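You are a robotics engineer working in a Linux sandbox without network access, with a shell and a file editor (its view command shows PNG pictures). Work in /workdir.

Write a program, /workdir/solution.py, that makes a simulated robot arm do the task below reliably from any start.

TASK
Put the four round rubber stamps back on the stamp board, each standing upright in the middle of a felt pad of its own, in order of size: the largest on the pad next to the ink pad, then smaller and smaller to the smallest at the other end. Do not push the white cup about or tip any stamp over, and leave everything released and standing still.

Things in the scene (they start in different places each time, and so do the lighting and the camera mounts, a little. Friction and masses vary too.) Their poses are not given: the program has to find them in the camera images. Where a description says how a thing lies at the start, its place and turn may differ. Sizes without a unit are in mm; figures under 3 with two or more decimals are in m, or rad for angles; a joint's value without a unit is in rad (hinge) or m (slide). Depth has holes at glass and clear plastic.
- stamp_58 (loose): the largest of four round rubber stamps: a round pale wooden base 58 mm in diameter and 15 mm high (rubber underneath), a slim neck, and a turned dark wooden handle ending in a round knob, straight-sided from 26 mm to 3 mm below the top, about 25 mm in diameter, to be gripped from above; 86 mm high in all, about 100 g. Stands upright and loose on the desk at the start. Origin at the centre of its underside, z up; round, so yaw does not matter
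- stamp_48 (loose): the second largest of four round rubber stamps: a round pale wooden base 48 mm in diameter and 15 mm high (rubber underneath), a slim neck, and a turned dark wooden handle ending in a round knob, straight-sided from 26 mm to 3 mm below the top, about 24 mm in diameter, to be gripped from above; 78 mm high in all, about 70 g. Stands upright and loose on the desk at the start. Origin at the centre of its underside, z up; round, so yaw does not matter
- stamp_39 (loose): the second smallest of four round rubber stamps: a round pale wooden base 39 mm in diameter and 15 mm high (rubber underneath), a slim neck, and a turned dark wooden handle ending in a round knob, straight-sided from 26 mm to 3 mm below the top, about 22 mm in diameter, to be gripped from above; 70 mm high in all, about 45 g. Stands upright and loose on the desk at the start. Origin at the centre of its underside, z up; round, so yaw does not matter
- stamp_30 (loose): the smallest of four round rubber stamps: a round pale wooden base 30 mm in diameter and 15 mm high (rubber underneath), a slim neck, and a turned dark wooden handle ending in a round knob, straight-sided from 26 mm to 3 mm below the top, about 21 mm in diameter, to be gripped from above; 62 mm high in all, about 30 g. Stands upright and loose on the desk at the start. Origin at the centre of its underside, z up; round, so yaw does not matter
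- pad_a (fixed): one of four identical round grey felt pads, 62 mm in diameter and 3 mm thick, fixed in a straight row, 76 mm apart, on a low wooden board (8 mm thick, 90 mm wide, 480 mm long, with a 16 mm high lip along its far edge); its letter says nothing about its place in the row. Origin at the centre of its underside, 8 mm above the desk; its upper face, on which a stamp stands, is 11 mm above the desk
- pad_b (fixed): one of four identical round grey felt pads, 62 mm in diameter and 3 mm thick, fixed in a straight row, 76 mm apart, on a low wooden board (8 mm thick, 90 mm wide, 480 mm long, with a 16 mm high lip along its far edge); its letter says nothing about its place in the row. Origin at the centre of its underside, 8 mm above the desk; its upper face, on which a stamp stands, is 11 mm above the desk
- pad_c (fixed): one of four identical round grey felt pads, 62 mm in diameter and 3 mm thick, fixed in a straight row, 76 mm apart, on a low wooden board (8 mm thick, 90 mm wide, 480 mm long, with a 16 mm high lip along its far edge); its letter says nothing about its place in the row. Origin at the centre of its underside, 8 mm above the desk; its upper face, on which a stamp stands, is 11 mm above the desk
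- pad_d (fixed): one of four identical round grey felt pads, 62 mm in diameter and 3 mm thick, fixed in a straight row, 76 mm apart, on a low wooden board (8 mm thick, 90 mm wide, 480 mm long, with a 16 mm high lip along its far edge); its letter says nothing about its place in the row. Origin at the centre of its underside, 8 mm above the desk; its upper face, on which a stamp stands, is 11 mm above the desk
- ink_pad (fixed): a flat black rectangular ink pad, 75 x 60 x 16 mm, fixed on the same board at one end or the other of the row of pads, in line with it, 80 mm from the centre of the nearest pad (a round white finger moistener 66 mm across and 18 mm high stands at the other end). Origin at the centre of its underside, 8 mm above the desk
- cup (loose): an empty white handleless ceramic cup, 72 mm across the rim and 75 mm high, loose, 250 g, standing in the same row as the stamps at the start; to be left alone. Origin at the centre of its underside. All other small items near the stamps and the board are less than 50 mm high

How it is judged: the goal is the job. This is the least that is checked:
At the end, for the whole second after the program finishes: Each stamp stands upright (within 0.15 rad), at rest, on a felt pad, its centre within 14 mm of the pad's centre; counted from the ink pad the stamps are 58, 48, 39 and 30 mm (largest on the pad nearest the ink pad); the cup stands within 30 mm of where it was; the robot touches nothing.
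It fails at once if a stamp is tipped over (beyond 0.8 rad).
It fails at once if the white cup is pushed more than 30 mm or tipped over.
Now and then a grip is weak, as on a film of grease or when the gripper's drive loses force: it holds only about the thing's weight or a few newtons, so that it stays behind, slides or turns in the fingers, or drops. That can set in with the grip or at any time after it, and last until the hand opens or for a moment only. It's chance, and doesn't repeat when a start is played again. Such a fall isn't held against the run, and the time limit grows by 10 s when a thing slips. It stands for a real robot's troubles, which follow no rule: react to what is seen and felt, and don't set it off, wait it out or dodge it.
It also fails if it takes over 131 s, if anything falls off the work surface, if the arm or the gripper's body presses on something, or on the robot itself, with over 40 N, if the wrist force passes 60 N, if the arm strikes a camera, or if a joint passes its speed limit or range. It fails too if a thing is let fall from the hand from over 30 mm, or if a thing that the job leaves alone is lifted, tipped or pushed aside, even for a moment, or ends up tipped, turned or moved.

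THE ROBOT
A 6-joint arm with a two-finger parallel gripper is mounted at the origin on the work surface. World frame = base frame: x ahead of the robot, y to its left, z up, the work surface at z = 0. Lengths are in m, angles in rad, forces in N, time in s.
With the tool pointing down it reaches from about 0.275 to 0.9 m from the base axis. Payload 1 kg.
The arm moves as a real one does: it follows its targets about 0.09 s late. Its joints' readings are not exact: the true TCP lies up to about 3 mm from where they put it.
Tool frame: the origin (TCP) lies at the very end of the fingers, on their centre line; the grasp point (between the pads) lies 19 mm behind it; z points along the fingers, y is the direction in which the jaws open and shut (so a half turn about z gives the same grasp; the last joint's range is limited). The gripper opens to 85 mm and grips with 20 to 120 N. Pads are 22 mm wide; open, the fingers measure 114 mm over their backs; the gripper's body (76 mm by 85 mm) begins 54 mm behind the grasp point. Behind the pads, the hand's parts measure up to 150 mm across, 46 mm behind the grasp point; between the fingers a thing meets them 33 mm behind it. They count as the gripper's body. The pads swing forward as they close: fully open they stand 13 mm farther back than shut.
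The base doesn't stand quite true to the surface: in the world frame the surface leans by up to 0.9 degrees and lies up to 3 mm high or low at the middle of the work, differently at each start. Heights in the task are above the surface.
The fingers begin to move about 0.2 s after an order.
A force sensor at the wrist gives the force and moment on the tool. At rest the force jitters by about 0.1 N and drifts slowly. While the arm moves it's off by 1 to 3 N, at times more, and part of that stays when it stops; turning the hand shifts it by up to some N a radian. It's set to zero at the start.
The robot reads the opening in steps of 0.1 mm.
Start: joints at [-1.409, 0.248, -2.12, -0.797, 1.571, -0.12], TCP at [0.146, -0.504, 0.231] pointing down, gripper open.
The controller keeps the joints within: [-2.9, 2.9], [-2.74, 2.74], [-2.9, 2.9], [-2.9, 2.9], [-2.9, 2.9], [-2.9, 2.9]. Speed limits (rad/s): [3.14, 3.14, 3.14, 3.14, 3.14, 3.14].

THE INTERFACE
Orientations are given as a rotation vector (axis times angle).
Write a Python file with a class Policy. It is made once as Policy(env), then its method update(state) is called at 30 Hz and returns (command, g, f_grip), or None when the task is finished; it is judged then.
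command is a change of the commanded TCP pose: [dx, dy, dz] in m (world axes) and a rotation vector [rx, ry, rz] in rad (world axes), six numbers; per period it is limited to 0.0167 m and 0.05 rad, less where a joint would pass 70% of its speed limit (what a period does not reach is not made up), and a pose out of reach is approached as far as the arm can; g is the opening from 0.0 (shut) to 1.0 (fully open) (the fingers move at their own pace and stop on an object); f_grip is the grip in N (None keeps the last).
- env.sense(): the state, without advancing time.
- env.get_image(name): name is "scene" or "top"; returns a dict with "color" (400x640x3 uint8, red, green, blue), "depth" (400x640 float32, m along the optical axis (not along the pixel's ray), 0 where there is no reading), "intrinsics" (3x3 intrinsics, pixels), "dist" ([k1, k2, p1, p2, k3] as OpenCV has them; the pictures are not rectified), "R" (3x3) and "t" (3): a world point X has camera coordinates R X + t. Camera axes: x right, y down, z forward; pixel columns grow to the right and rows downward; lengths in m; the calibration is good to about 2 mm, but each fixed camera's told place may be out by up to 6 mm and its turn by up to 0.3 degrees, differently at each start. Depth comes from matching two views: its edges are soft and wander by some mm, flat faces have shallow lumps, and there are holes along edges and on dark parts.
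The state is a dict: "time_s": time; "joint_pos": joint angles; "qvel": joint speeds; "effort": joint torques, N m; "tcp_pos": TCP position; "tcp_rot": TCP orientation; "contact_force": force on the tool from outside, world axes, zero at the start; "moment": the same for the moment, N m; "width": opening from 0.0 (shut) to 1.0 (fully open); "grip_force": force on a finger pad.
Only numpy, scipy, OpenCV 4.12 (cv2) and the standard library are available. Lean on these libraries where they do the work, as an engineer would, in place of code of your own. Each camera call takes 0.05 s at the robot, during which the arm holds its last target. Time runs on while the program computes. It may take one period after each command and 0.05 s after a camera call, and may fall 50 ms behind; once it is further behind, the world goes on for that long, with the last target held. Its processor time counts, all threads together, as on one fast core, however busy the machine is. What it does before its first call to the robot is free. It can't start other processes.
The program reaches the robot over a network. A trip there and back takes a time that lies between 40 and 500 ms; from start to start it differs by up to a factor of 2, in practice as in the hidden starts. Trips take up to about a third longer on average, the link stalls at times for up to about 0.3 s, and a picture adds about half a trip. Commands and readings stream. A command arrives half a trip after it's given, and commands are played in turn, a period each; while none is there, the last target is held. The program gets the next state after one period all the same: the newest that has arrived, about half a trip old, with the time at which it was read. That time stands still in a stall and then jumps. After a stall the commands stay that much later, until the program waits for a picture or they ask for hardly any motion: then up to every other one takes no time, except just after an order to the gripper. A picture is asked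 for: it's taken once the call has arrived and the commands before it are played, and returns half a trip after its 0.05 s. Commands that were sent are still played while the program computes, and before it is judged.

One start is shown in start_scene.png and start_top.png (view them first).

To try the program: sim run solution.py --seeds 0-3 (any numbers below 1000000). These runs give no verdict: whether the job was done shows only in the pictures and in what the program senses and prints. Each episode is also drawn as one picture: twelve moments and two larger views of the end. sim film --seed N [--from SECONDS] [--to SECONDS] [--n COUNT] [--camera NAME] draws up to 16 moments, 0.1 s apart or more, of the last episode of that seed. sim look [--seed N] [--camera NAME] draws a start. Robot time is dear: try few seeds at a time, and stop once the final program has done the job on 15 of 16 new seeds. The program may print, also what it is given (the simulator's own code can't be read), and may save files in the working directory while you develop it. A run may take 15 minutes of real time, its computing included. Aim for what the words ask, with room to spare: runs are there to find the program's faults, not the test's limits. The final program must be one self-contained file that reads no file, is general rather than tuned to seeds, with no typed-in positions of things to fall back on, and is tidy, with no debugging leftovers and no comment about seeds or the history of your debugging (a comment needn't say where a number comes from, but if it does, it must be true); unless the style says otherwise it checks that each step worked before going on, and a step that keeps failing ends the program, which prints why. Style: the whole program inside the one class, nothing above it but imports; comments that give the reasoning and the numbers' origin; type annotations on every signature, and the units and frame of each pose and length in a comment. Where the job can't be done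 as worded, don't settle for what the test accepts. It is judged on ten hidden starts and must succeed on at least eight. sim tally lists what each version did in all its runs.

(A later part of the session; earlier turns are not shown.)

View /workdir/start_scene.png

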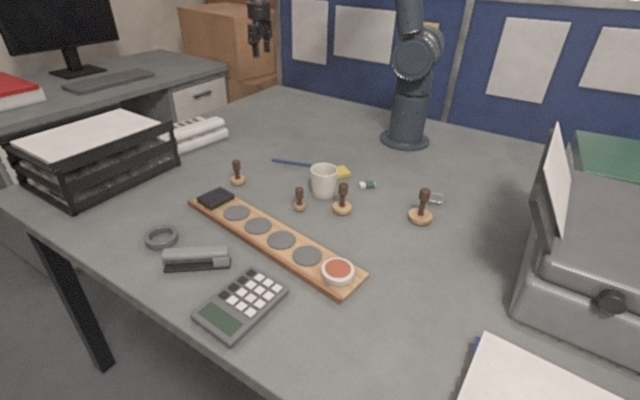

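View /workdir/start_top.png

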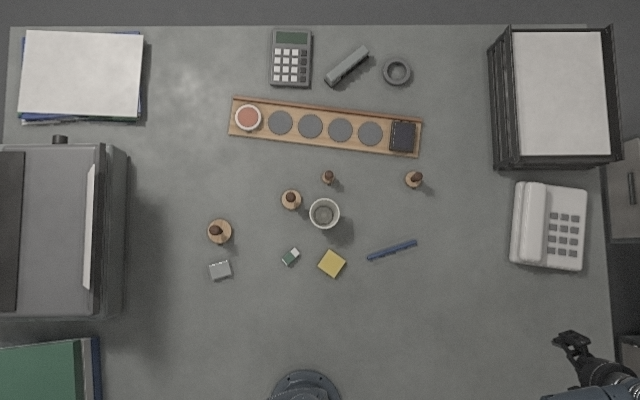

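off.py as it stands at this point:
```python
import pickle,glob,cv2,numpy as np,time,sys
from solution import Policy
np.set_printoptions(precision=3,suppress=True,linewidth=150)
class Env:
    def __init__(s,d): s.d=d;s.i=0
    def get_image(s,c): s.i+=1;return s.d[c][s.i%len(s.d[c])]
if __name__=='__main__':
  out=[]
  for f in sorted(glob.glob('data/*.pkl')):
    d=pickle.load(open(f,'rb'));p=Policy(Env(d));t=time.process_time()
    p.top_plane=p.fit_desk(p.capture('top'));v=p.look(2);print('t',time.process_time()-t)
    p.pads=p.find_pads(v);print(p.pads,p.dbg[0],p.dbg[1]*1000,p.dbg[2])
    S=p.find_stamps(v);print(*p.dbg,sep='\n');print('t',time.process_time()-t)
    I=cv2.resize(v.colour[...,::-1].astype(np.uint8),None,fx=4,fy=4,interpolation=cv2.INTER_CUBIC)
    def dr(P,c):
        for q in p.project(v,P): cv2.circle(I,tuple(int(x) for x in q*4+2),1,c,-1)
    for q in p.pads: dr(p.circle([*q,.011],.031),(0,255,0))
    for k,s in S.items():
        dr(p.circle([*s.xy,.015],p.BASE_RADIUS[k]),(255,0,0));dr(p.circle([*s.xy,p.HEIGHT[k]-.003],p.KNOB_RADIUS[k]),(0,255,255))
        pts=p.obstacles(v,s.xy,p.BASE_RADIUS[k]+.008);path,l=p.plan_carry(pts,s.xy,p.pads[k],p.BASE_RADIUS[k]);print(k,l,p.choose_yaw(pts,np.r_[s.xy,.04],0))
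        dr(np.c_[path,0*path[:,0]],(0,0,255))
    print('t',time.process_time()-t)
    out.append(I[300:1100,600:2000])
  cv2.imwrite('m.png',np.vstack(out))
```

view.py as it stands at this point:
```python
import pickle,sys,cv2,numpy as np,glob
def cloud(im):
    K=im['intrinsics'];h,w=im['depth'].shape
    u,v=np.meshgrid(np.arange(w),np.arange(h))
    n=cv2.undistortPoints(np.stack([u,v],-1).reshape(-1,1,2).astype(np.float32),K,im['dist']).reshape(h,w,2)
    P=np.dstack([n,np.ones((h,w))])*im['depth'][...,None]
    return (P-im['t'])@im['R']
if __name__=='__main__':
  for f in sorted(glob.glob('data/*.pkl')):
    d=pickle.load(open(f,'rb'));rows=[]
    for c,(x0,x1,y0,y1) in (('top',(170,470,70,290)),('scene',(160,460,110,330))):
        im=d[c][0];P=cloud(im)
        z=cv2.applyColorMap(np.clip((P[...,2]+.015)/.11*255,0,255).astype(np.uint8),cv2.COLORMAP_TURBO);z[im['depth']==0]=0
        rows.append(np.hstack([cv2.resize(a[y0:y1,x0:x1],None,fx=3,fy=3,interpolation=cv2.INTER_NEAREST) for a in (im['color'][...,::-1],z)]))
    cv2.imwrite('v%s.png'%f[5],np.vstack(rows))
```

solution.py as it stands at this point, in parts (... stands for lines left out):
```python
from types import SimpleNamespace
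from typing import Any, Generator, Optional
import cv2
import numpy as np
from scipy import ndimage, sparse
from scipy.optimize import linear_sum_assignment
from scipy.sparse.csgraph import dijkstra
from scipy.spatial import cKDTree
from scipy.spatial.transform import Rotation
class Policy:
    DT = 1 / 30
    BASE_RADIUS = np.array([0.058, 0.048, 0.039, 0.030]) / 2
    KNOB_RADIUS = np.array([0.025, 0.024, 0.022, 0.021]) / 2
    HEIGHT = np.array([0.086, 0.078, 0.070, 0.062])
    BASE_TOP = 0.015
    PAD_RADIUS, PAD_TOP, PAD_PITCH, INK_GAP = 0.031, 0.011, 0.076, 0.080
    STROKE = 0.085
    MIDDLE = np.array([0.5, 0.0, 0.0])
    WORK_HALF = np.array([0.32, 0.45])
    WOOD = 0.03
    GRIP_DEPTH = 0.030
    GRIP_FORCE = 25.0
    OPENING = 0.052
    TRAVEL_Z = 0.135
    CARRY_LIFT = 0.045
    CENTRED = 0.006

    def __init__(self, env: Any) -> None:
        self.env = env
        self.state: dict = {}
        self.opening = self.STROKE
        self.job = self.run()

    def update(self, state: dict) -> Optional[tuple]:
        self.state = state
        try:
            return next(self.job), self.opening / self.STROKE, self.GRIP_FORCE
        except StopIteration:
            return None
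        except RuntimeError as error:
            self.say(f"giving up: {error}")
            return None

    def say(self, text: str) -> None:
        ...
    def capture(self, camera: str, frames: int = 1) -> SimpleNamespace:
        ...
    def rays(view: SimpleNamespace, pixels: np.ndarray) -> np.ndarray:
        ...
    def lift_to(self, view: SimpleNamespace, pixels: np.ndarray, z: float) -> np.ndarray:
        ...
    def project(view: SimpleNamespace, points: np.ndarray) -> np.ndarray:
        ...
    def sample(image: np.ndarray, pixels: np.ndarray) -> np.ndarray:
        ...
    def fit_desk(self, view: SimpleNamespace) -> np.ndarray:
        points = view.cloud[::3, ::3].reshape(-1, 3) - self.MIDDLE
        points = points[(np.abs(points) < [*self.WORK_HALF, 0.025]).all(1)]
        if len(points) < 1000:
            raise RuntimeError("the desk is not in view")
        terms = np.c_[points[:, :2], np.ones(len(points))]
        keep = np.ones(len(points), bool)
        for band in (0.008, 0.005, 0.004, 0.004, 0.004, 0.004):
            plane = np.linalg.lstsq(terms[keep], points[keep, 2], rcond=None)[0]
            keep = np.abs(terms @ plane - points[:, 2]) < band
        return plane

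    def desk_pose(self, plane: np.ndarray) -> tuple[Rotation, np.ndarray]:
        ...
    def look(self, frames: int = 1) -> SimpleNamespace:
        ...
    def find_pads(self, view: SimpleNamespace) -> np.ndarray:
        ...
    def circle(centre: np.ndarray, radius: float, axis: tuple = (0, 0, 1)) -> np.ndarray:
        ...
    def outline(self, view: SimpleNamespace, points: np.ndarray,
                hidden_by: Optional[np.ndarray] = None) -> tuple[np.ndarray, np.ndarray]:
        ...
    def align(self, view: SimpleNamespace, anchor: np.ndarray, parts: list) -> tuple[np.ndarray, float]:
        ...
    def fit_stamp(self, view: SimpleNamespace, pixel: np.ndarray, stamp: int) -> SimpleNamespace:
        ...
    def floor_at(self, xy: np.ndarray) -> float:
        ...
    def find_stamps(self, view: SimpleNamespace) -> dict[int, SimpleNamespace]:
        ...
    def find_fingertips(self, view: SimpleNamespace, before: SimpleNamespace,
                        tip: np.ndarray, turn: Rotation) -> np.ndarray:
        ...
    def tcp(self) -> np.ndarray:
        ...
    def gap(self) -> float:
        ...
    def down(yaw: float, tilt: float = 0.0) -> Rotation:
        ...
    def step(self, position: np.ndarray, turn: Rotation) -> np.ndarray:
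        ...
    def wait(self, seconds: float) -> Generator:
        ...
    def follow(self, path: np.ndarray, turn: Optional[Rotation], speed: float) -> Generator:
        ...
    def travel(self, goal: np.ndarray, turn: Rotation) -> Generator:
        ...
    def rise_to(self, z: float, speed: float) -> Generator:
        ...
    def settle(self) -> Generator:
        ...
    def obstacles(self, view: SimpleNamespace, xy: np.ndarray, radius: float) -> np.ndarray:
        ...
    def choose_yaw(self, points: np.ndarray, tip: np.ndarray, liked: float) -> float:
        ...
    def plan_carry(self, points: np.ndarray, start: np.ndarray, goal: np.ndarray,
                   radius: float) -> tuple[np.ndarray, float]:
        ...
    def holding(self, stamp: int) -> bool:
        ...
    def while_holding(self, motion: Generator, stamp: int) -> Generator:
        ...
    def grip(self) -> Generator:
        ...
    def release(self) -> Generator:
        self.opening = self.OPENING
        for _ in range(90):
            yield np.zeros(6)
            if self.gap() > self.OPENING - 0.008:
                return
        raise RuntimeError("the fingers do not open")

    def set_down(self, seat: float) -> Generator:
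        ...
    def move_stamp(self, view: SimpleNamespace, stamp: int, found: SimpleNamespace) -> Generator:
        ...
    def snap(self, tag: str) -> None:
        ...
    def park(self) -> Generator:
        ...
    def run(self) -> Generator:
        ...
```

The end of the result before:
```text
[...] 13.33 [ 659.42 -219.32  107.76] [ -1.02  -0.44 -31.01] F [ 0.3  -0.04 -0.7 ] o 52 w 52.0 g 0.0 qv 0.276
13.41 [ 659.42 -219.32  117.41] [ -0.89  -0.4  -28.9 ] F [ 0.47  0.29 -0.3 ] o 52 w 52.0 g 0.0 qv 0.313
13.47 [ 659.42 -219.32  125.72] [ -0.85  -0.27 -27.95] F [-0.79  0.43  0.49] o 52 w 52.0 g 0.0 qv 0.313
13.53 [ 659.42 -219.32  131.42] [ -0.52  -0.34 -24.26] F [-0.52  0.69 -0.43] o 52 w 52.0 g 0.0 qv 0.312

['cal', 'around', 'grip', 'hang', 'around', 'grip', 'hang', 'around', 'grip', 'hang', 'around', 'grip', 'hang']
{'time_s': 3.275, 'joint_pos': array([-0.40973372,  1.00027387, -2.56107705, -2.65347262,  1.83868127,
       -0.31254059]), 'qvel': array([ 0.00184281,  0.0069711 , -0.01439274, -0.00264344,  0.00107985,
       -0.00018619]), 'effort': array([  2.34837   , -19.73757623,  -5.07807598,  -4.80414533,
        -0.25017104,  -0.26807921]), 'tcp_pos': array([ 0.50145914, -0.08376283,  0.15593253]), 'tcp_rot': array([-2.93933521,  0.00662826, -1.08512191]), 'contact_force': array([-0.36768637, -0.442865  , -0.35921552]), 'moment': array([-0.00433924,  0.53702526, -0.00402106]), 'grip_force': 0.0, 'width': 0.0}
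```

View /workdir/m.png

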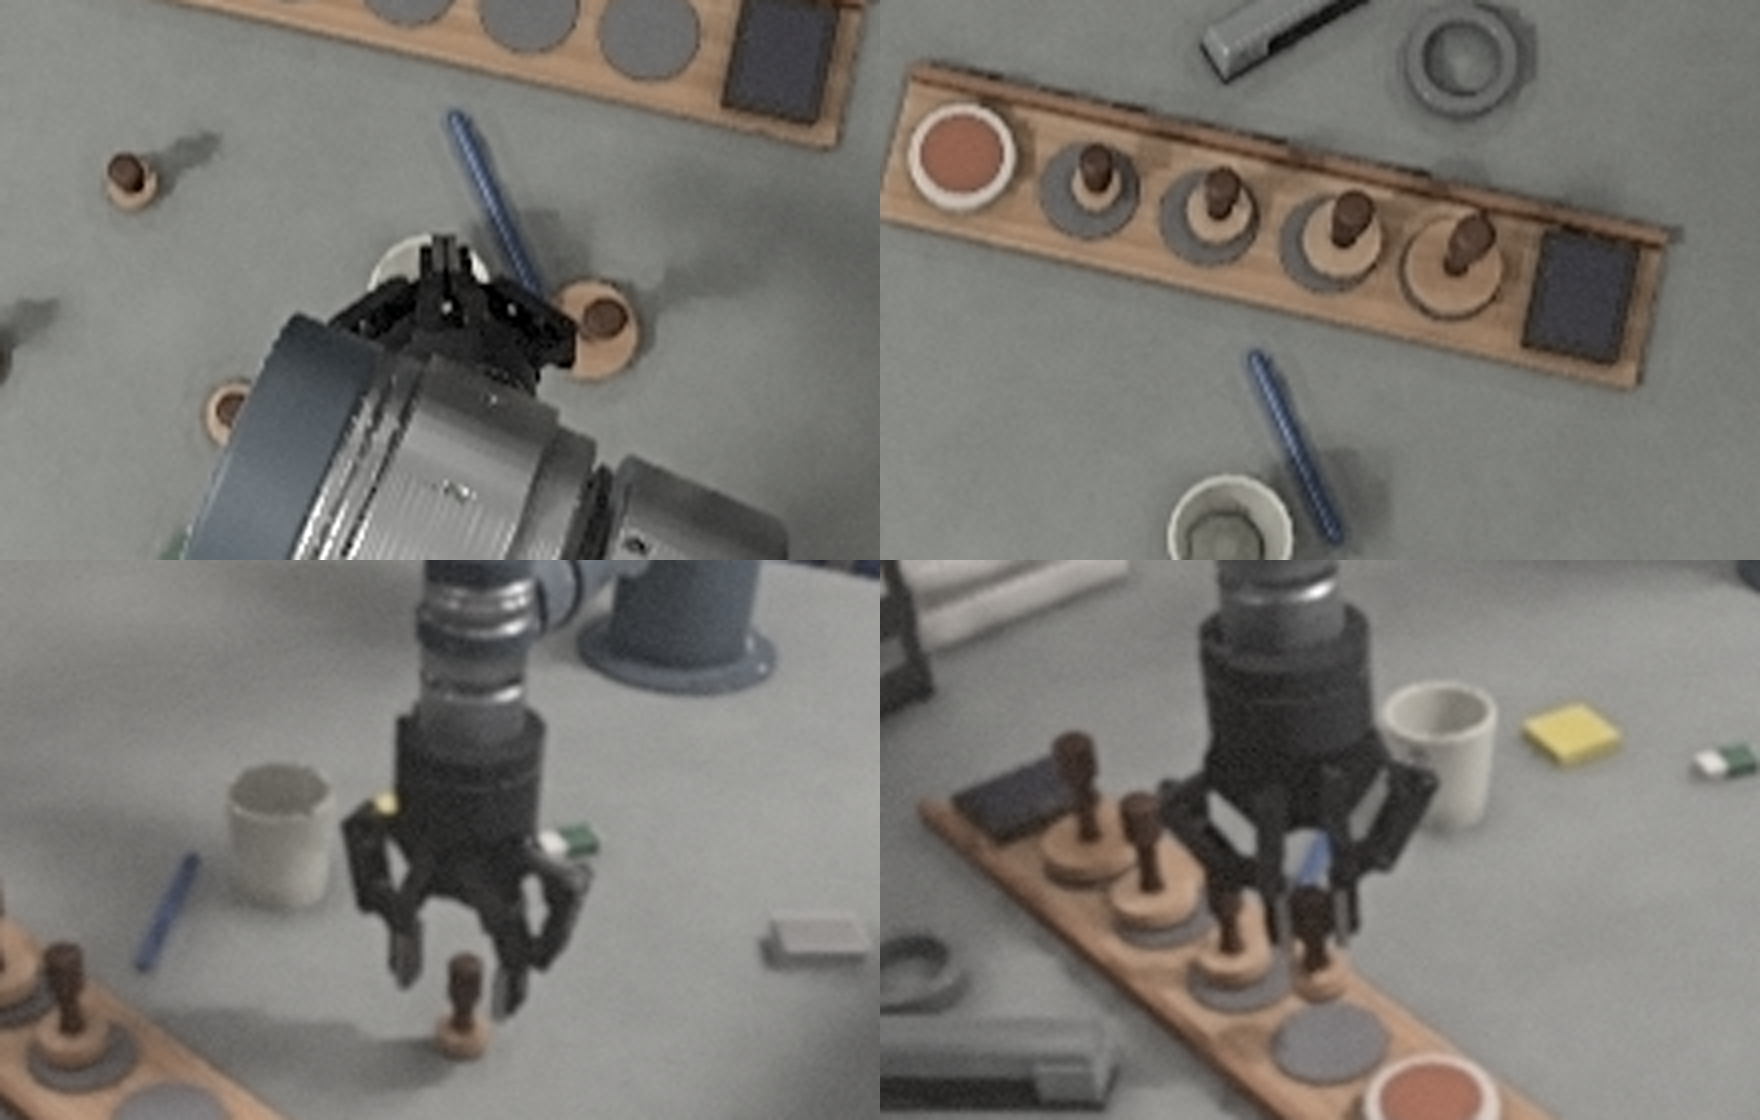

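```bash
cd /workdir; cat > a2.py <<'E'
import pickle,cv2,numpy as np,sys
from solution import Policy
from off import Env
from scipy.spatial.transform import Rotation
L=pickle.load(open('logs/15451_2013.pkl','rb'))
tag,s,pos,turn,im=L['snap'][0]
p=Policy(Env({'top':[im]}));p.__dict__.update(L['vars']);p.state=s
v=p.look();T=p.lean.inv()*Rotation.from_rotvec(s['tcp_rot']);tip=p.tcp()
# rectified picture of the fingers' upper face, 0.1 mm per pixel
y,z=np.meshgrid(np.arange(-300,300)*1e-4,np.arange(200,-500,-1)*1e-4)
P=tip+T.apply(np.c_[np.full(y.size,.011),y.ravel(),z.ravel()])
G=p.sample(v.grey,p.project(v,P)).reshape(y.shape)
I=cv2.cvtColor(np.uint8(np.clip(G*160,0,255)),cv2.COLOR_GRAY2BGR)
for k in range(0,700,100): cv2.line(I,(0,k),(600,k),(0,0,255) if k==200 else (0,120,0));cv2.line(I,(k,0),(k,700),(0,0,255) if k==300 else (0,120,0))
cv2.imwrite('m.png',I)
for a in ('pick',): print(T.as_matrix())
E
python3 a2.py
```

View /workdir/m.png

```text
[[ 0.759 -0.001  0.651]
 [ 0.    -1.    -0.002]
 [ 0.651  0.002 -0.759]]
```

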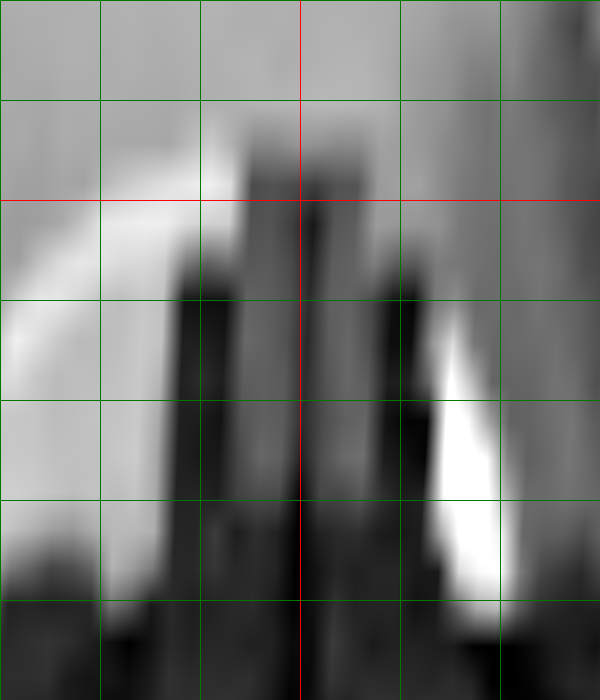

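```bash
cd /workdir; cat > solution.py <<'E'
from collections.abc import Generator
from types import SimpleNamespace
from typing import Any

import cv2
import numpy as np
from numpy.typing import ArrayLike
from scipy import ndimage, sparse
from scipy.optimize import linear_sum_assignment
from scipy.sparse.csgraph import dijkstra
from scipy.spatial import cKDTree
from scipy.spatial.transform import Rotation


class Policy:
    """Puts four stamps on their pads: look, move one stamp, park, and look again.

    Every move is decided from a fresh top picture, so a stamp that slipped, stayed behind or
    ended off centre is simply picked up again where it now stands.

    Units are m, rad, N and s. Unless a comment says otherwise, positions and orientations are in
    the desk frame: the world frame leaned and lifted so that the desk is z = 0, with x and y as the
    top camera sees them. Pixels are (column, row). Stamps are numbered 0 (largest) to 3 (smallest),
    and stamp i belongs on pad i. Motions are generators that yield one command per period.
    """

    # From the task's description (m, s).
    PERIOD = 1 / 30
    TIME_LIMIT = 131.0
    STROKE = 0.085
    BASE_RADIUS = np.array([0.058, 0.048, 0.039, 0.030]) / 2
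    KNOB_RADIUS = np.array([0.025, 0.024, 0.022, 0.021]) / 2
    HEIGHT = np.array([0.086, 0.078, 0.070, 0.062])
    KNOB_ENDS = (0.003, 0.026)  # the knob's straight part, measured down from the top
    BASE_TOP = 0.015
    PAD_RADIUS, PAD_TOP, PAD_PITCH = 0.031, 0.011, 0.076
    INK_GAP, INK_TOP = 0.080, 0.024
    BOARD_HALF = (0.240, 0.045)
    SMALL_ITEM_TOP = 0.050

    # The part of the desk that is searched: the arm's reach in front of the base (m).
    MIDDLE = np.array([0.5, 0.0, 0.0])
    WORK_HALF = np.array([0.32, 0.48])

    GRIP_FORCE = 25.0  # N: ample for 100 g, yet a jammed stamp slides before the wrist is overloaded
    GRIP_DEPTH = 0.030  # m, fingertips below the stamp's top: the pads cover the knob's straight part
    OPENING = 0.052  # m: 13 mm to spare on each side of a knob, and still slim beside the cup
    TRAVEL_Z = 0.135  # m, empty fingertips: 38 mm above the tallest stamp on its pad
    # A stamp is carried low so that it stays upright if it drops, but high enough for its knob to
    # fall clear of the moving fingers: GRIP_DEPTH + PAD_TOP + 7 mm (m, underside above the desk).
    CARRY_LIFT = 0.048
    CENTRED = 0.005  # m: a stamp farther than this from its pad's centre is moved again
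    MOVES_PER_STAMP = 5
    MOVE_TIME = 15.0  # s, one move and the look after it, as timed in trials
    STIFFNESS = 8000.0  # N/m, of a held stamp pressed on a pad, as measured in trials

    def __init__(self, env: Any) -> None:
        self.env = env
        self.state: dict[str, Any] = {}
        self.opening = self.STROKE  # m, ordered gap between the fingers
        self.position, self.turn = np.zeros(3), Rotation.identity()  # commanded TCP pose
        self.lean, self.origin = Rotation.identity(), np.zeros(3)  # the desk frame in the world frame
        self.top_plane = np.zeros(3)  # the desk as the top camera has it, see fit_desk
        self.pads = np.zeros((4, 2))  # xy, counted from the ink pad
        self.clutter = np.zeros((0, 3))  # points on everything but the desk and the stamps
        self.deadline = self.TIME_LIMIT
        self.job = self.run()

    def update(self, state: dict[str, Any]) -> tuple[np.ndarray, float, float] | None:
        self.state = state
        try:
            return next(self.job), self.opening / self.STROKE, self.GRIP_FORCE
        except StopIteration:
            return None
        except RuntimeError as error:
            self.say(f"giving up: {error}")
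            return None

    def say(self, text: str) -> None:
        print(f"{self.state['time_s']:5.1f} s: {text}")

    # ---------------------------------------------------------------- the job

    def run(self) -> Generator:
        view = self.survey()
        stamps = self.find_stamps(view)
        for _ in range(2):
            if len(stamps) < 4:
                view = self.look(3)
                stamps = self.find_stamps(view)
        self.require_all(stamps)
        self.clutter = self.map_clutter(view, stamps)
        yield from self.calibrate(view)
        moves = [0] * 4
        while True:
            errors = [np.linalg.norm(stamps[i].xy - self.pads[i]) for i in range(4)]
            self.say("distance from the pads' centres, largest stamp first (mm): "
                     + ", ".join(f"{1000 * error:.1f}" for error in errors))
            if max(errors) < self.CENTRED:
                self.say("done")
                return
            stamp = self.choose_stamp(stamps, errors)
            if moves[stamp] == self.MOVES_PER_STAMP:
                raise RuntimeError(f"stamp {stamp} is not on its pad after {moves[stamp]} moves")
            if self.state["time_s"] + self.MOVE_TIME > self.deadline:
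                raise RuntimeError("no time is left for another move")
            moves[stamp] += 1
            yield from self.move_stamp(stamp, stamps)
            stamps = yield from self.park_and_look()

    def survey(self) -> SimpleNamespace:
        """Finds the desk and the pads while the arm is still out of the way; returns the top view."""
        self.top_plane = self.fit_desk(self.capture("top", 1))
        # The cameras err independently, so they are averaged. Their heights are no better than the
        # promised 0 +- 3 mm, so the height is taken halfway towards zero.
        plane = (self.top_plane + self.fit_desk(self.capture("scene", 1))) / 2 * [1, 1, 0.5]
        self.lean, self.origin = self.desk_pose(plane)
        for frames in (2, 3, 4):
            view = self.look(frames)
            pads = self.find_pads(view)
            if pads is not None:
                self.pads = pads
                return view
        raise RuntimeError("no row of four felt pads with an ink pad at one end was found")

    def calibrate(self, view: SimpleNamespace) -> Generator:
        """Shows the shut fingers to the top camera and shifts the desk frame by the error seen.

        Camera and joint errors can add up to some 12 mm, more than half a finger pad's width.
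        """
        # Near the camera's axis, above everything, and with the brightest backdrop for dark fingers.
        spots = np.array([[x, y, 0.15] for x in (0.51, 0.53, 0.55) for y in np.linspace(-0.09, 0.06, 6)])
        backdrop = self.sample(ndimage.minimum_filter(view.grey, 25), self.project(view, spots))
        self.opening = 0.0
        yield np.zeros(6)
        self.adopt_reading()
        for spot in spots[np.argsort(-backdrop)[:3]]:
            # Tilted 40 degrees outwards, the hand's body does not hide the fingertips.
            yield from self.travel(spot, self.pointing_down(0.0, 0.7))
            yield from self.settle()
            view = self.look(1)
            yield np.zeros(6)
            offset = self.fingertip_offset(view)
            if offset is not None:
                self.say(f"the camera sees the fingers {np.round(1000 * offset, 1)} mm from their reading")
                self.origin = self.origin - self.lean.apply([*offset, 0])
                self.adopt_reading()
                return
        raise RuntimeError("the top camera does not find the fingertips")

    def choose_stamp(self, stamps: dict[int, SimpleNamespace], errors: list[float]) -> int:
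        """The largest stamp whose pad is free; mere re-centring (errors in m) is left to the last."""
        ready = [i for i in range(4) if errors[i] >= self.CENTRED and all(
            np.linalg.norm(stamps[j].xy - self.pads[i]) > self.BASE_RADIUS[[i, j]].sum() + 0.004
            for j in range(4) if j != i)]
        if not ready:
            raise RuntimeError("the stamps block each other's pads")
        return next((i for i in ready if errors[i] > 2 * self.CENTRED), ready[0])

    def move_stamp(self, stamp: int, stamps: dict[int, SimpleNamespace]) -> Generator:
        """One try at taking a stamp to its pad; ends with the hand empty at TRAVEL_Z."""
        found, pad = stamps[stamp], self.pads[stamp]
        reach = self.HEIGHT[stamp] - self.GRIP_DEPTH  # m, from the stamp's underside up to the TCP
        points = np.vstack([self.clutter] + [self.stamp_points(i, stamps[i]) for i in stamps if i != stamp])
        grasp = np.r_[found.xy, found.floor + reach]
        pick_yaw = self.choose_yaw(points, grasp, np.arctan2(*(found.xy + pad)[::-1]))
        place_yaw = self.choose_yaw(points, np.r_[pad, self.PAD_TOP + reach], pick_yaw)
        route, lift = self.plan_carry(points, found.xy, pad, self.BASE_RADIUS[stamp])

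        self.opening = self.OPENING
        yield from self.travel([*found.xy, self.TRAVEL_Z], self.pointing_down(pick_yaw))
        yield from self.move_z(grasp[2], 0.12)
        yield from self.settle()
        yield from self.grip()
        if not self.holding(stamp):
            self.say(f"no grip on stamp {stamp}: the gap is {1000 * self.gap():.1f} mm")
        else:
            carry = self.carry(route, lift + reach, place_yaw)
            if not (yield from self.while_holding(stamp, carry)):
                self.say(f"stamp {stamp} slipped on the way")
                self.deadline += 10.0  # the task allows this for a slip
                yield from self.wait(0.3)
            # Whatever is still between the fingers is put down before they open.
            if self.gap() > 0.003:
                yield from self.set_down(self.floor_at(self.position[:2]) + reach)
        if self.gap() > 0.003:
            yield from self.release()
        yield from self.move_z(self.TRAVEL_Z, 0.15)

    def park_and_look(self) -> Generator:
        """Draws the arm back towards its base, out of the picture, and returns the stamps seen."""
        side = np.copysign(1.0, self.position[1])
        for frames in (1, 2, 3):
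            yield from self.travel([0.23, 0.22 * side, 0.15], self.pointing_down(0.3 * side))
            stamps = self.find_stamps(self.look(frames))
            if len(stamps) == 4:
                break
            side = -side  # the arm may hide or shade one
        self.require_all(stamps)
        yield np.zeros(6)
        return stamps

    @staticmethod
    def require_all(stamps: dict[int, SimpleNamespace]) -> None:
        if len(stamps) < 4:
            raise RuntimeError(f"only stamps {sorted(stamps)} are seen standing")

    # ---------------------------------------------------------------- handling

    def gap(self) -> float:
        """The measured gap between the fingers (m)."""
        return self.state["width"] * self.STROKE

    def holding(self, stamp: int) -> bool:
        """The gap fits the knob, which the pads squeeze by about 1 mm; without it they shut."""
        return abs(self.gap() - 2 * self.KNOB_RADIUS[stamp]) < 0.005

    def while_holding(self, stamp: int, motion: Generator) -> Generator:
        """Plays a motion; breaks it off and returns False as soon as the stamp is lost."""
        for command in motion:
            yield command
            if not self.holding(stamp):
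                return False
        return True

    def grip(self) -> Generator:
        """Shuts the fingers and waits until the gap has been steady for 0.15 s of the robot's time."""
        self.opening = 0.0
        gap, since = self.gap(), self.state["time_s"]
        for _ in range(90):
            yield np.zeros(6)
            if abs(self.gap() - gap) > 0.0003:
                gap, since = self.gap(), self.state["time_s"]
            elif gap < self.OPENING - 0.010 and self.state["time_s"] > since + 0.15:
                return

    def release(self) -> Generator:
        self.opening = self.OPENING
        for _ in range(90):
            yield np.zeros(6)
            if self.gap() > self.OPENING - 0.008:
                return
        raise RuntimeError("the fingers do not open")

    def carry(self, route: np.ndarray, z: float, yaw: float) -> Generator:
        """Lifts the TCP to z and follows the route (xy), too slowly for a dropped stamp to topple."""
        yield from self.move_z(z, 0.07)
        yield from self.settle()
        yield from self.follow(np.c_[route, np.full(len(route), z)], self.pointing_down(yaw), 0.13)
        yield from self.settle()

    def set_down(self, seat: float) -> Generator:
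        """Lowers the held stamp until it stands; seat is the TCP's z at which that is expected.

        A stamp that slid hangs up to GRIP_DEPTH lower, so all that way is felt out. A weak grip
        gives way instead of pressing, so the descent also ends 5 mm below the seat.
        """
        if self.position[2] > seat + self.GRIP_DEPTH + 0.015:
            yield from self.move_z(seat + self.GRIP_DEPTH + 0.005, 0.08)
            yield from self.settle()
        unloaded = self.state["contact_force"][2]
        sag = self.tcp()[2] - self.position[2]
        for _ in range(450):
            if self.gap() < 0.003:
                self.say("the stamp slipped while being lowered")
                self.deadline += 10.0
                return
            if self.state["contact_force"][2] - unloaded > 3.0 or self.position[2] < seat - 0.005:
                # In motion the sensor is off by a few N: only a force that lasts at rest is a contact.
                yield from self.wait(0.35)
                pressing = self.state["contact_force"][2] - unloaded
                if pressing > 3.0 or self.position[2] < seat - 0.005:
                    # Easing off to 2 N keeps the arm from flicking the stamp as the fingers open.
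                    eased = max(pressing - 2.0, 0.0) / self.STIFFNESS
                    yield self.step(self.position + [0, 0, eased], self.turn)
                    return
            # The command never leads the reading by over 3 mm, which bounds the force at about
            # 3 mm * STIFFNESS however late the readings are.
            speed = 0.016 if self.position[2] > seat + 0.004 else 0.007
            lead = self.tcp()[2] - sag - self.position[2]
            drop = np.clip(0.003 - lead, 0.0, speed * self.PERIOD)
            yield self.step(self.position - [0, 0, drop], self.turn)
        raise RuntimeError("the stamp cannot be lowered")

    # ---------------------------------------------------------------- arm motion

    def tcp(self) -> np.ndarray:
        """The measured TCP position."""
        return self.lean.inv().apply(self.state["tcp_pos"] - self.origin)

    def tcp_turn(self) -> Rotation:
        """The measured TCP orientation."""
        return self.lean.inv() * Rotation.from_rotvec(self.state["tcp_rot"])

    def adopt_reading(self) -> None:
        """Takes the resting arm's pose for the commanded one, which the robot does not report."""
        self.position, self.turn = self.tcp(), self.tcp_turn()

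    @staticmethod
    def pointing_down(yaw: float, tilt: float = 0.0) -> Rotation:
        """The jaws open across the heading yaw; tilt swings the fingertips towards that heading."""
        return Rotation.from_euler("ZYX", [yaw, -tilt, np.pi])

    def step(self, position: np.ndarray, turn: Rotation) -> np.ndarray:
        """The command (world axes) that takes the commanded pose to this one."""
        change = np.array([position - self.position, (turn * self.turn.inv()).as_rotvec()])
        self.position, self.turn = position, turn
        return self.lean.apply(change).ravel()

    def wait(self, seconds: float) -> Generator:
        for _ in range(round(seconds / self.PERIOD)):
            yield np.zeros(6)

    def follow(self, path: ArrayLike, turn: Rotation, speed: float) -> Generator:
        """Runs along the points (xyz) at speed (m/s) while turning, with soft 0.4 s ramps.

        At most 1.1 rad/s of turn keeps the joints well below the controller's cap of 2.2 rad/s.
        """
        path = np.vstack([self.position, path])
        length = np.r_[0, np.cumsum(np.linalg.norm(np.diff(path, axis=0), axis=1) + 1e-9)]
        start, swing = self.turn, (turn * self.turn.inv()).as_rotvec()
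        cruise = max(length[-1] / speed, np.linalg.norm(swing) / 1.1)
        rate = np.convolve(np.ones(int(np.ceil(cruise / self.PERIOD))), np.hanning(14)[1:-1])
        for share in np.cumsum(rate) / rate.sum():
            position = np.array([np.interp(share * length[-1], length, axis) for axis in path.T])
            yield self.step(position, Rotation.from_rotvec(share * swing) * start)

    def travel(self, goal: ArrayLike, turn: Rotation) -> Generator:
        """Moves the empty hand on an arc about the base, which keeps it out of the inner dead zone."""
        polar = [[np.hypot(x, y), np.arctan2(y, x), z] for x, y, z in (self.position, goal)]
        radius, bearing, z = np.linspace(*polar, 30).T
        yield from self.follow(np.c_[radius * np.cos(bearing), radius * np.sin(bearing), z], turn, 0.38)

    def move_z(self, z: float, speed: float) -> Generator:
        yield from self.follow([*self.position[:2], z], self.turn, speed)

    def settle(self) -> Generator:
        """Waits until the arm is read to rest at the commanded position."""
        for _ in range(90):
            miss = np.linalg.norm(self.tcp() - self.position)
            if miss < 0.005 and np.abs(self.state["qvel"]).max() < 0.02:
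                return
            yield np.zeros(6)
        raise RuntimeError(f"the arm does not come to rest at its target ({1000 * miss:.0f} mm away)")

    # ---------------------------------------------------------------- planning

    def choose_yaw(self, points: np.ndarray, tip: np.ndarray, liked: float) -> float:
        """The yaw that keeps the open hand, its TCP at tip, clearest of the points (xyz)."""
        near = points[np.linalg.norm(points[:, :2] - tip[:2], axis=1) < 0.14] - tip
        near = near[near[:, 2] > -0.012]
        # The hand's half sizes by height above the TCP: the task's figures, taken 10 mm lower.
        half_x = np.interp(near[:, 2], [0.025, 0.060], [0.014, 0.040])
        half_y = np.interp(near[:, 2], [0.015, 0.055], [self.OPENING / 2 + 0.015, 0.075])
        # A half turn about the arm's bearing holds every grasp and suits the last joint's range.
        yaws = np.arctan2(tip[1], tip[0]) + np.linspace(-np.pi / 2, np.pi / 2, 25)
        merits = []
        for yaw in yaws:
            x, y, _ = np.abs(Rotation.from_euler("z", -yaw).apply(near)).T
            clearance = np.maximum(x - half_x, y - half_y).min(initial=0.030)  # 30 mm is plenty
            merits.append(clearance - 0.004 * abs(yaw - liked))
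        return yaws[np.argmax(merits)]

    def plan_carry(self, points: np.ndarray, start: np.ndarray, goal: np.ndarray,
                   radius: float) -> tuple[np.ndarray, float]:
        """A route (xy) round the points (xyz) for a base of this radius, and the underside's z on it."""
        xs, ys = (np.arange(mid - half, mid + half, 0.008) for mid, half in zip(self.MIDDLE, self.WORK_HALF))
        grid = np.stack(np.meshgrid(xs, ys, indexing="ij"), -1).reshape(-1, 2)
        cost = np.where(np.linalg.norm(grid, axis=1) < 0.30, 1000.0, 1.0)  # too near the base
        # Low things are just poor places to drop a stamp; tall ones are in its way.
        for above, margin, weight in ((0.0, 0.010, 2.0), (0.018, 0.015, 5.0), (0.032, 0.030, 60.0)):
            distance = cKDTree(points[points[:, 2] > above, :2]).query(grid, distance_upper_bound=0.07)[0]
            cost += weight * np.clip(1 - (distance - radius) / margin, 0, 2) ** 2
        cell = np.arange(len(grid)).reshape(len(xs), len(ys))
        neighbours = [(cell[:-1], cell[1:]), (cell[:, :-1], cell[:, 1:]),
                      (cell[:-1, :-1], cell[1:, 1:]), (cell[:-1, 1:], cell[1:, :-1])]
        a, b = np.hstack([[one.ravel(), other.ravel()] for one, other in neighbours])
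        weights = (cost[a] + cost[b]) * np.linalg.norm(grid[a] - grid[b], axis=1)
        graph = sparse.csr_matrix((weights, (a, b)), shape=(len(grid), len(grid)))
        first, last = cKDTree(grid).query([start, goal])[1]
        onward = dijkstra(graph, directed=False, indices=last, return_predecessors=True)[1]
        cells = [first]
        while cells[-1] != last:
            cells.append(onward[cells[-1]])
        # Padded by the filter's reach, so that smoothing leaves both ends where they are.
        route = np.pad(np.vstack([start, grid[cells[1:-1]], goal]), ((8, 8), (0, 0)), mode="edge")
        route = ndimage.gaussian_filter1d(route, 2.0, axis=0, mode="nearest")
        # What could not be avoided is passed over, with room for a stamp that slid in the fingers.
        beneath = cKDTree(route).query(points[:, :2], distance_upper_bound=radius + 0.008)[0] < np.inf
        return route, max(self.CARRY_LIFT, points[beneath, 2].max(initial=0.0) + self.GRIP_DEPTH)

    def map_clutter(self, view: SimpleNamespace, stamps: dict[int, SimpleNamespace]) -> np.ndarray:
        """Points (xyz) on everything that stands on the desk, the stamps excepted."""
        height = view.cloud[..., 2]
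        # 7 mm clears the depth noise, which is about 2 mm.
        raised = (cv2.medianBlur(np.float32(np.nan_to_num(height)), 3) > 0.007) & (height > 0.007)
        # Wide holes in the depth are clear plastic, assumed as tall as a small item may be.
        clear = ndimage.binary_opening(np.isnan(height), np.ones((7, 7))) & view.work
        # Things too thin to show in the depth may still show in colour.
        thin = (np.abs(view.chroma) > 0.12) & (height <= 0.007)
        points = np.vstack([view.cloud[raised],
                            np.insert(view.ground[clear], 2, self.SMALL_ITEM_TOP, axis=1),
                            np.insert(view.ground[thin], 2, 0.007, axis=1)])
        keep = (np.abs(points[:, :2] - self.MIDDLE[:2]) < self.WORK_HALF + 0.1).all(1)
        for i, found in stamps.items():
            # Soft depth edges smear a knob up to about 28 mm from its axis.
            keep &= np.linalg.norm(points[:, :2] - found.xy, axis=1) > max(self.BASE_RADIUS[i] + 0.008, 0.032)
        return points[keep]

    def stamp_points(self, stamp: int, found: SimpleNamespace) -> np.ndarray:
        """Points (xyz) round a standing stamp's base and knob."""
        rings = [(self.BASE_TOP, self.BASE_RADIUS[stamp]), (self.HEIGHT[stamp], self.KNOB_RADIUS[stamp])]
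        return np.vstack([self.circle(found.xy, found.floor + z, radius) for z, radius in rings])

    def floor_at(self, xy: np.ndarray) -> float:
        """The z on which a stamp would stand here."""
        along = (self.pads[0] - self.pads[3]) / (3 * self.PAD_PITCH)
        on_board = np.abs([along, [-along[1], along[0]]] @ (xy - self.pads.mean(0))) < self.BOARD_HALF
        return self.PAD_TOP if on_board.all() else 0.0

    # ---------------------------------------------------------------- finding things

    def find_pads(self, view: SimpleNamespace) -> np.ndarray | None:
        """The pads' centres (xy) counted from the ink pad, or None if the row is not made out."""
        # A pad is a disc without wood inside a ring of wood.
        pixel_size = (-view.t @ view.R)[2] / view.K[0, 0]
        radius = np.hypot(*(np.indices((41, 41)) - 20)) * pixel_size
        disc, ring = radius < self.PAD_RADIUS - 0.003, np.abs(radius - self.PAD_RADIUS - 0.006) < 0.004
        response = cv2.filter2D(np.float32(view.wood), -1, ring / ring.sum() - disc / disc.sum())
        response = cv2.GaussianBlur(response, (0, 0), 1.0) * view.work
        peaks = np.argwhere((response == ndimage.maximum_filter(response, 21)) & (response > 0.4))
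        if len(peaks) < 4:
            return None
        # The ink pad may answer too: of four neighbours in the row, felt is the brighter four.
        peaks = peaks[np.argsort(-response[tuple(peaks.T)])[:5]]
        peaks = peaks[np.argsort(-cv2.blur(view.grey, (9, 9))[tuple(peaks.T)])[:4]]
        edges = np.gradient(view.chroma)[::-1]
        centres = []
        for xy in self.cast(view, peaks[:, ::-1], self.PAD_TOP):
            rim = self.outline(view, self.circle(xy, self.PAD_TOP, self.PAD_RADIUS))
            centres.append(self.align(view, [*xy, self.PAD_TOP], [(edges, rim, 10.0)], 6)[0])
        middle = np.mean(centres, 0)
        along = np.linalg.svd(centres - middle)[2][0]
        ends = middle + np.outer([1, -1], along) * (1.5 * self.PAD_PITCH + self.INK_GAP)
        # The ink pad is about half as bright as the moistener at the other end.
        shade = self.sample(cv2.blur(view.grey, (15, 15)), self.project(view, np.insert(ends, 2, self.INK_TOP, 1)))
        pads = middle + np.outer([1.5, 0.5, -0.5, -1.5], along) * self.PAD_PITCH * np.sign(shade[1] - shade[0])
        if cKDTree(centres).query(pads)[0].max() > 0.004 or shade.min() > 0.9 * shade.max():
            return None
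        return pads

    def find_stamps(self, view: SimpleNamespace) -> dict[int, SimpleNamespace]:
        """The standing stamps by number; see fit_stamp."""
        # Knobs are the only wood this high; being dark, they may have holes in their depth.
        height = view.cloud[..., 2]
        knobs = ndimage.binary_opening(view.work & view.wood & ~(height < 0.038), np.ones((3, 3)))
        labels, count = ndimage.label(knobs)
        fits = []
        for label in range(1, count + 1):
            blob = labels == label
            heights = height[blob & np.isfinite(height)]
            if 20 < blob.sum() < 300 and len(heights) > 5:  # a knob covers 50 to 130 pixels
                pixel, top = np.argwhere(blob).mean(0)[::-1], np.percentile(heights, 90)
                fits.append([self.fit_stamp(view, pixel, top, stamp) for stamp in range(4)])
        scores = np.array([[fit.score for fit in row] for row in fits]).reshape(-1, 4)
        return {int(stamp): fits[blob][stamp] for blob, stamp in zip(*linear_sum_assignment(-scores))
                if scores[blob, stamp] > 0.15}

    def fit_stamp(self, view: SimpleNamespace, pixel: np.ndarray, top: float, stamp: int) -> SimpleNamespace:
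        """Tries one stamp's shape on a knob seen at this pixel with its top at z = top.

        Returns the knob's xy, the z the stamp stands on (floor), and a score up to 1 (a right fit
        has about 0.7). Depth edges wander, so the place comes from the picture's edges.
        """
        height = self.HEIGHT[stamp]
        xy = self.cast(view, pixel, top - 0.010)[0]
        floor = self.floor_at(xy)
        misfit = top - floor - height  # within about 3 mm for the right stamp
        knob = self.outline(view, [self.circle(xy, floor + height - below, self.KNOB_RADIUS[stamp])
                                   for below in self.KNOB_ENDS])
        base = self.outline(view, self.circle(xy, floor + self.BASE_TOP, self.BASE_RADIUS[stamp]), knob[0])
        # The knob is darker than what is round it, the base brighter.
        anchor, dark_knob = [*xy, floor + height], (view.edges, knob, 4.0)
        xy, score = self.align(view, anchor, [dark_knob, (view.edges, base, -5.0)], 6)
        if score < 0.5:
            # Dropped on an edge a stamp leans, and its base is no guide to its knob.
            xy = self.align(view, anchor, [dark_knob], 4)[0]
        if misfit > 0.005:
            floor += misfit  # it stands on something
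        return SimpleNamespace(xy=xy, floor=floor, score=score - min(10 * abs(misfit), 0.2))

    def fingertip_offset(self, view: SimpleNamespace) -> np.ndarray | None:
        """Where the shut fingertips are seen less where they are read to be (xy), or None."""
        # Their outline, measured in a top picture, as (y, z) in the tool frame: pads 13 mm across,
        # and from 11 mm behind the tip the fingers' backs, 25 mm across. Each side is listed by
        # its two ends and its outward normal.
        sides = [((-0.005, 0.0), (0.005, 0.0), (0, 1))]
        for s in (-1, 1):
            sides += [((s * 0.0065, -0.002), (s * 0.0065, -0.008), (s, 0)),
                      ((s * 0.0090, -0.011), (s * 0.0110, -0.011), (0, 1)),
                      ((s * 0.0127, -0.014), (s * 0.0127, -0.030), (s, 0))]
        flat = np.vstack([np.linspace(start, end, 5) for start, end, _ in sides])
        outward = np.repeat([normal for _, _, normal in sides], 5, axis=0)
        # The face towards the camera is half a pad's width, 11 mm, along the tool's x.
        tip, turn = self.tcp(), self.tcp_turn()
        pixels, beyond = (self.project(view, tip + turn.apply(np.insert(yz, 0, 0.011, axis=1)))
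                          for yz in (flat, flat + 0.001 * outward))
        normals = (beyond - pixels) / np.linalg.norm(beyond - pixels, axis=1, keepdims=True)
        xy, score = self.align(view, tip, [(view.edges, (pixels, normals), 3.0)], 10)
        return xy - tip[:2] if score > 0.45 else None

    @staticmethod
    def circle(xy: np.ndarray, z: float, radius: float) -> np.ndarray:
        """Points (xyz) on a level circle."""
        angle = np.linspace(0, 2 * np.pi, 32, endpoint=False)
        return np.insert(xy + radius * np.c_[np.cos(angle), np.sin(angle)], 2, z, axis=1)

    def outline(self, view: SimpleNamespace, points: ArrayLike,
                hidden_by: np.ndarray | None = None) -> tuple[np.ndarray, np.ndarray]:
        """Pixels on the outline of a convex body (xyz) and their outward normals, less those hidden."""
        hull = cv2.convexHull(np.float32(self.project(view, points)))[:, 0]
        hull = np.vstack([hull, hull[:1]])
        length = np.r_[0, np.cumsum(np.linalg.norm(np.diff(hull, axis=0), axis=1))]
        spaced = np.linspace(0, length[-1], 32, endpoint=False)
        pixels = np.column_stack([np.interp(spaced, length, axis) for axis in hull.T])
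        tangents = np.roll(pixels, -1, 0) - np.roll(pixels, 1, 0)
        normals = tangents[:, ::-1] * [1, -1] / np.linalg.norm(tangents, axis=1, keepdims=True)
        if hidden_by is None:
            return pixels, normals
        seen = [cv2.pointPolygonTest(np.float32(hidden_by), tuple(pixel), True) < -1 for pixel in pixels]
        return pixels[seen], normals[seen]

    def align(self, view: SimpleNamespace, anchor: ArrayLike, parts: list[tuple],
              reach: int) -> tuple[np.ndarray, float]:
        """Slides outlines over the picture, up to reach steps of 0.7 pixel, onto its edges.

        A part is (gradient images, outline, gain); a positive gain asks for higher values outside.
        Returns the xy to which that moves the anchor (xyz), and a score up to 1.
        """
        best = np.zeros(2)
        for step, steps in ((0.7, reach), (0.15, 4)):
            shifts = best + (np.indices((2 * steps + 1,) * 2).reshape(2, -1).T - steps) * step
            scores = np.zeros(len(shifts))
            for gradients, (pixels, normals), gain in parts:
                rise = sum(self.sample(image, pixels + shifts[:, None]) * normal
                           for image, normal in zip(gradients, normals.T))
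                scores += np.tanh(gain * rise).mean(1) / len(parts)  # no one strong edge can dominate
            best = shifts[scores.argmax()]
        return self.cast(view, self.project(view, anchor) + best, anchor[2])[0], scores.max()

    # ---------------------------------------------------------------- cameras

    def capture(self, camera: str, frames: int) -> SimpleNamespace:
        """Averaged frames with their calibration and point cloud (world frame, NaN without depth)."""
        shots = [self.env.get_image(camera) for _ in range(frames)]
        depths = np.array([shot["depth"] for shot in shots])
        depth = depths.sum(0) / np.maximum((depths > 0).sum(0), 1)
        view = SimpleNamespace(K=shots[0]["intrinsics"], dist=shots[0]["dist"], R=shots[0]["R"], t=shots[0]["t"],
                               colour=np.mean([shot["color"] for shot in shots], 0, dtype=np.float32))
        view.rays = self.rays(view, np.indices(depth.shape)[::-1].reshape(2, -1).T).reshape(*depth.shape, 3)
        view.cloud = view.rays * np.where(depth > 0, depth, np.nan)[..., None] - view.t @ view.R
        return view

    def look(self, frames: int) -> SimpleNamespace:
        """A top view in the desk frame, with its colours relative to the desk's grey."""
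        view = self.capture("top", frames)
        lean, origin = self.desk_pose(self.top_plane)
        axes = lean.as_matrix()
        view.cloud, view.rays = (view.cloud - origin) @ axes, view.rays @ axes
        view.R, view.t = view.R @ axes, view.R @ origin + view.t
        eye = -view.t @ view.R
        view.ground = eye[:2] - eye[2] * view.rays[..., :2] / view.rays[..., 2:]  # each pixel's xy at z = 0
        view.work = (np.abs(view.ground - self.MIDDLE[:2]) < self.WORK_HALF).all(2)
        colour = view.colour / np.median(view.colour[view.work & (np.abs(view.cloud[..., 2]) < 0.003)], axis=0)
        view.grey = cv2.cvtColor(colour, cv2.COLOR_RGB2GRAY)
        view.chroma = colour[..., 0] - colour[..., 1]
        # In sample pictures red less green is over 0.16 of the brightness on wood and about 0 on
        # the desk and the felt, in light and in shadow.
        view.wood = view.chroma > 0.09 * cv2.blur(view.grey, (3, 3)) + 0.003
        view.edges = np.gradient(np.log(view.grey + 0.1))[::-1]  # the logarithm evens out shadows
        return view

    def fit_desk(self, view: SimpleNamespace) -> np.ndarray:
        """The desk in a world-frame view: its slopes along x and y, and its z at MIDDLE."""
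        points = view.cloud[::3, ::3].reshape(-1, 3) - self.MIDDLE
        points = points[(np.abs(points) < [*self.WORK_HALF, 0.025]).all(1)]
        if len(points) < 1000:
            raise RuntimeError("the desk is not in view")
        terms = np.c_[points[:, :2], np.ones(len(points))]
        keep = np.ones(len(points), bool)
        for band in (0.008, 0.005, 0.004, 0.004, 0.004, 0.004):  # down to twice the depth noise
            plane = np.linalg.lstsq(terms[keep], points[keep, 2], rcond=None)[0]
            keep = np.abs(terms @ plane - points[:, 2]) < band
        return plane

    def desk_pose(self, plane: np.ndarray) -> tuple[Rotation, np.ndarray]:
        """Orientation and origin (world frame) of the frame in which this plane is z = 0."""
        lean = Rotation.from_rotvec([plane[1], -plane[0], 0])
        return lean, self.MIDDLE + [0, 0, plane[2]] - lean.apply(self.MIDDLE)

    @staticmethod
    def rays(view: SimpleNamespace, pixels: np.ndarray) -> np.ndarray:
        """The pixels' directions in the view's frame, each of unit length along the optical axis."""
        flat = cv2.undistortPoints(np.float32(pixels).reshape(-1, 1, 2), view.K, view.dist)[:, 0]
        return np.c_[flat, np.ones(len(flat))] @ view.R

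    def cast(self, view: SimpleNamespace, pixels: np.ndarray, z: float) -> np.ndarray:
        """The xy at which the pixels' rays reach the height z."""
        eye, rays = -view.t @ view.R, self.rays(view, pixels)
        return eye[:2] + rays[:, :2] * (z - eye[2]) / rays[:, 2:]

    @staticmethod
    def project(view: SimpleNamespace, points: ArrayLike) -> np.ndarray:
        """The pixels of points (xyz)."""
        points = np.array(points, float).reshape(-1, 3)
        return cv2.projectPoints(points, cv2.Rodrigues(view.R)[0], view.t, view.K, view.dist)[0][:, 0]

    @staticmethod
    def sample(image: np.ndarray, pixels: np.ndarray) -> np.ndarray:
        return ndimage.map_coordinates(image, [pixels[..., 1], pixels[..., 0]], order=1, mode="nearest")
E
python3 - <<'E'
s=open('/workdir/tail.py').read()
a=s.index("    def snap");b=s.index("    def update")
s=s[:a]+'''    def find_stamps(self,v):
        r=super().find_stamps(v); print('     ',{k:'%.2f/%.0f'%(x.score,x.floor*1000) for k,x in sorted(r.items())},[np.round((x.xy-self.pads[k])*1000,1).tolist() for k,x in sorted(r.items()) if np.linalg.norm(x.xy-self.pads[k])<.03]); return r
    def plan_carry(self,*a):
        r=super().plan_carry(*a); self.log['snap'].append(r)
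        if r[1]>.05: print('      lift %.3f'%r[1])
        return r
    def release(self):
        print('      release z %.1f F %s grip %.1f'%(self.tcp()[2]*1000,self.state['contact_force'],self.state['grip_force']))
        yield from super().release()
'''+s[b:]
open('/workdir/tail.py','w').write(s)
E
cat > a3.py <<'E'
import pickle,cv2,numpy as np,sys,glob,time
from solution import Policy
from off import Env
np.set_printoptions(precision=3,suppress=True,linewidth=150)
L=pickle.load(open('logs/15451_2013.pkl','rb'))
tag,s,pos,turn,im=L['snap'][0]
p=Policy(Env({'top':[im]}));p.__dict__.update(L['vars']);p.state=s
al=p.align
def a(*x):
    r=al(*x);print(r);return r
p.align=a;print(p.fingertip_offset(p.look(1))*1000);p.align=al
for c,s,im in L['img'][4:]:
    p.env=Env({'top':[im]});t=time.process_time();S=p.find_stamps(p.look(1));print(time.process_time()-t,[(k,(x.xy-p.pads[k])*1000,round(x.score,2),x.floor) for k,x in sorted(S.items())])
for f in sorted(glob.glob('data/*.pkl')):
    d=pickle.load(open(f,'rb'));p=Policy(Env(d));v=p.survey();S=p.find_stamps(v);p.clutter=p.map_clutter(v,S)
    for k,s in S.items():
        pts=np.vstack([p.clutter]+[p.stamp_points(i,S[i]) for i in S if i!=k]);t=time.process_time()
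        print(k,s.score,p.plan_carry(pts,s.xy,p.pads[k],p.BASE_RADIUS[k])[1],p.choose_yaw(pts,np.r_[s.xy,p.HEIGHT[k]-.03],0),p.choose_yaw(pts,np.r_[p.pads[k],p.HEIGHT[k]-.019],0),time.process_time()-t)
    p.choose_yaw(np.zeros((0,3)),np.array([.5,0,.05]),0)
E
OMP_NUM_THREADS=1 python3 a3.py
```

```text
(array([ 0.504, -0.082]), np.float64(0.8852465325117604))
[ 2.674 -0.04 ]
0.2813476289999999 [(0, array([-0.662, -0.227]), np.float64(0.62), 0.011), (1, array([-217.012,  346.527]), np.float64(0.78), 0.0), (2, array([-268.582,  104.125]), np.float64(0.74), 0.0), (3, array([-145.842,   94.473]), np.float64(0.7), 0.0)]
0.17450826500000005 [(0, array([-0.588, -0.188]), np.float64(0.66), 0.011), (1, array([-0.069, -6.999]), np.float64(0.78), 0.011), (2, array([-268.712,  104.11 ]), np.float64(0.74), 0.0), (3, array([-145.521,   94.585]), np.float64(0.7), 0.0)]
0.18137573700000065 [(0, array([-0.675, -0.229]), np.float64(0.66), 0.011), (1, array([-0.022, -7.048]), np.float64(0.79), 0.011), (2, array([-0.818, -6.127]), np.float64(0.78), 0.011), (3, array([-145.634,   94.674]), np.float64(0.72), 0.0)]
0.1869436630000001 [(0, array([-0.682, -0.429]), np.float64(0.65), 0.011), (1, array([-0.108, -7.118]), np.float64(0.77), 0.011), (2, array([-0.881, -6.033]), np.float64(0.77), 0.011), (3, array([-0.805, -5.886]), np.float64(0.83), 0.011)]
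3 0.7105145042933616 0.048 -0.04374859897193664 -0.7120921181575334 0.12368943600000115
1 0.6579418190189803 0.048 0.036336284523883156 -0.026559387258736366 0.1026462619999986
2 0.7327498073415126 0.048 0.2271304549718624 -0.04151986259794202 0.10481695200000019
0 0.8538510124160594 0.048 0.03508769196797229 -0.0096489512659311 0.11122743099999965
3 0.6895590908966799 0.048 0.03865976672737814 0.0032799945497869487 0.12536710999999912
0 0.7209757145694655 0.04938144409680116 0.8215026398170817 -0.05926062526260961 0.10896406200000008
1 0.7656811985300348 0.048 0.01904155796400131 0.0502709570958515 0.1262140400000007
2 0.7460773051235372 0.048 -0.054389939440778745 0.02831864644653269 0.1186784860000003
```

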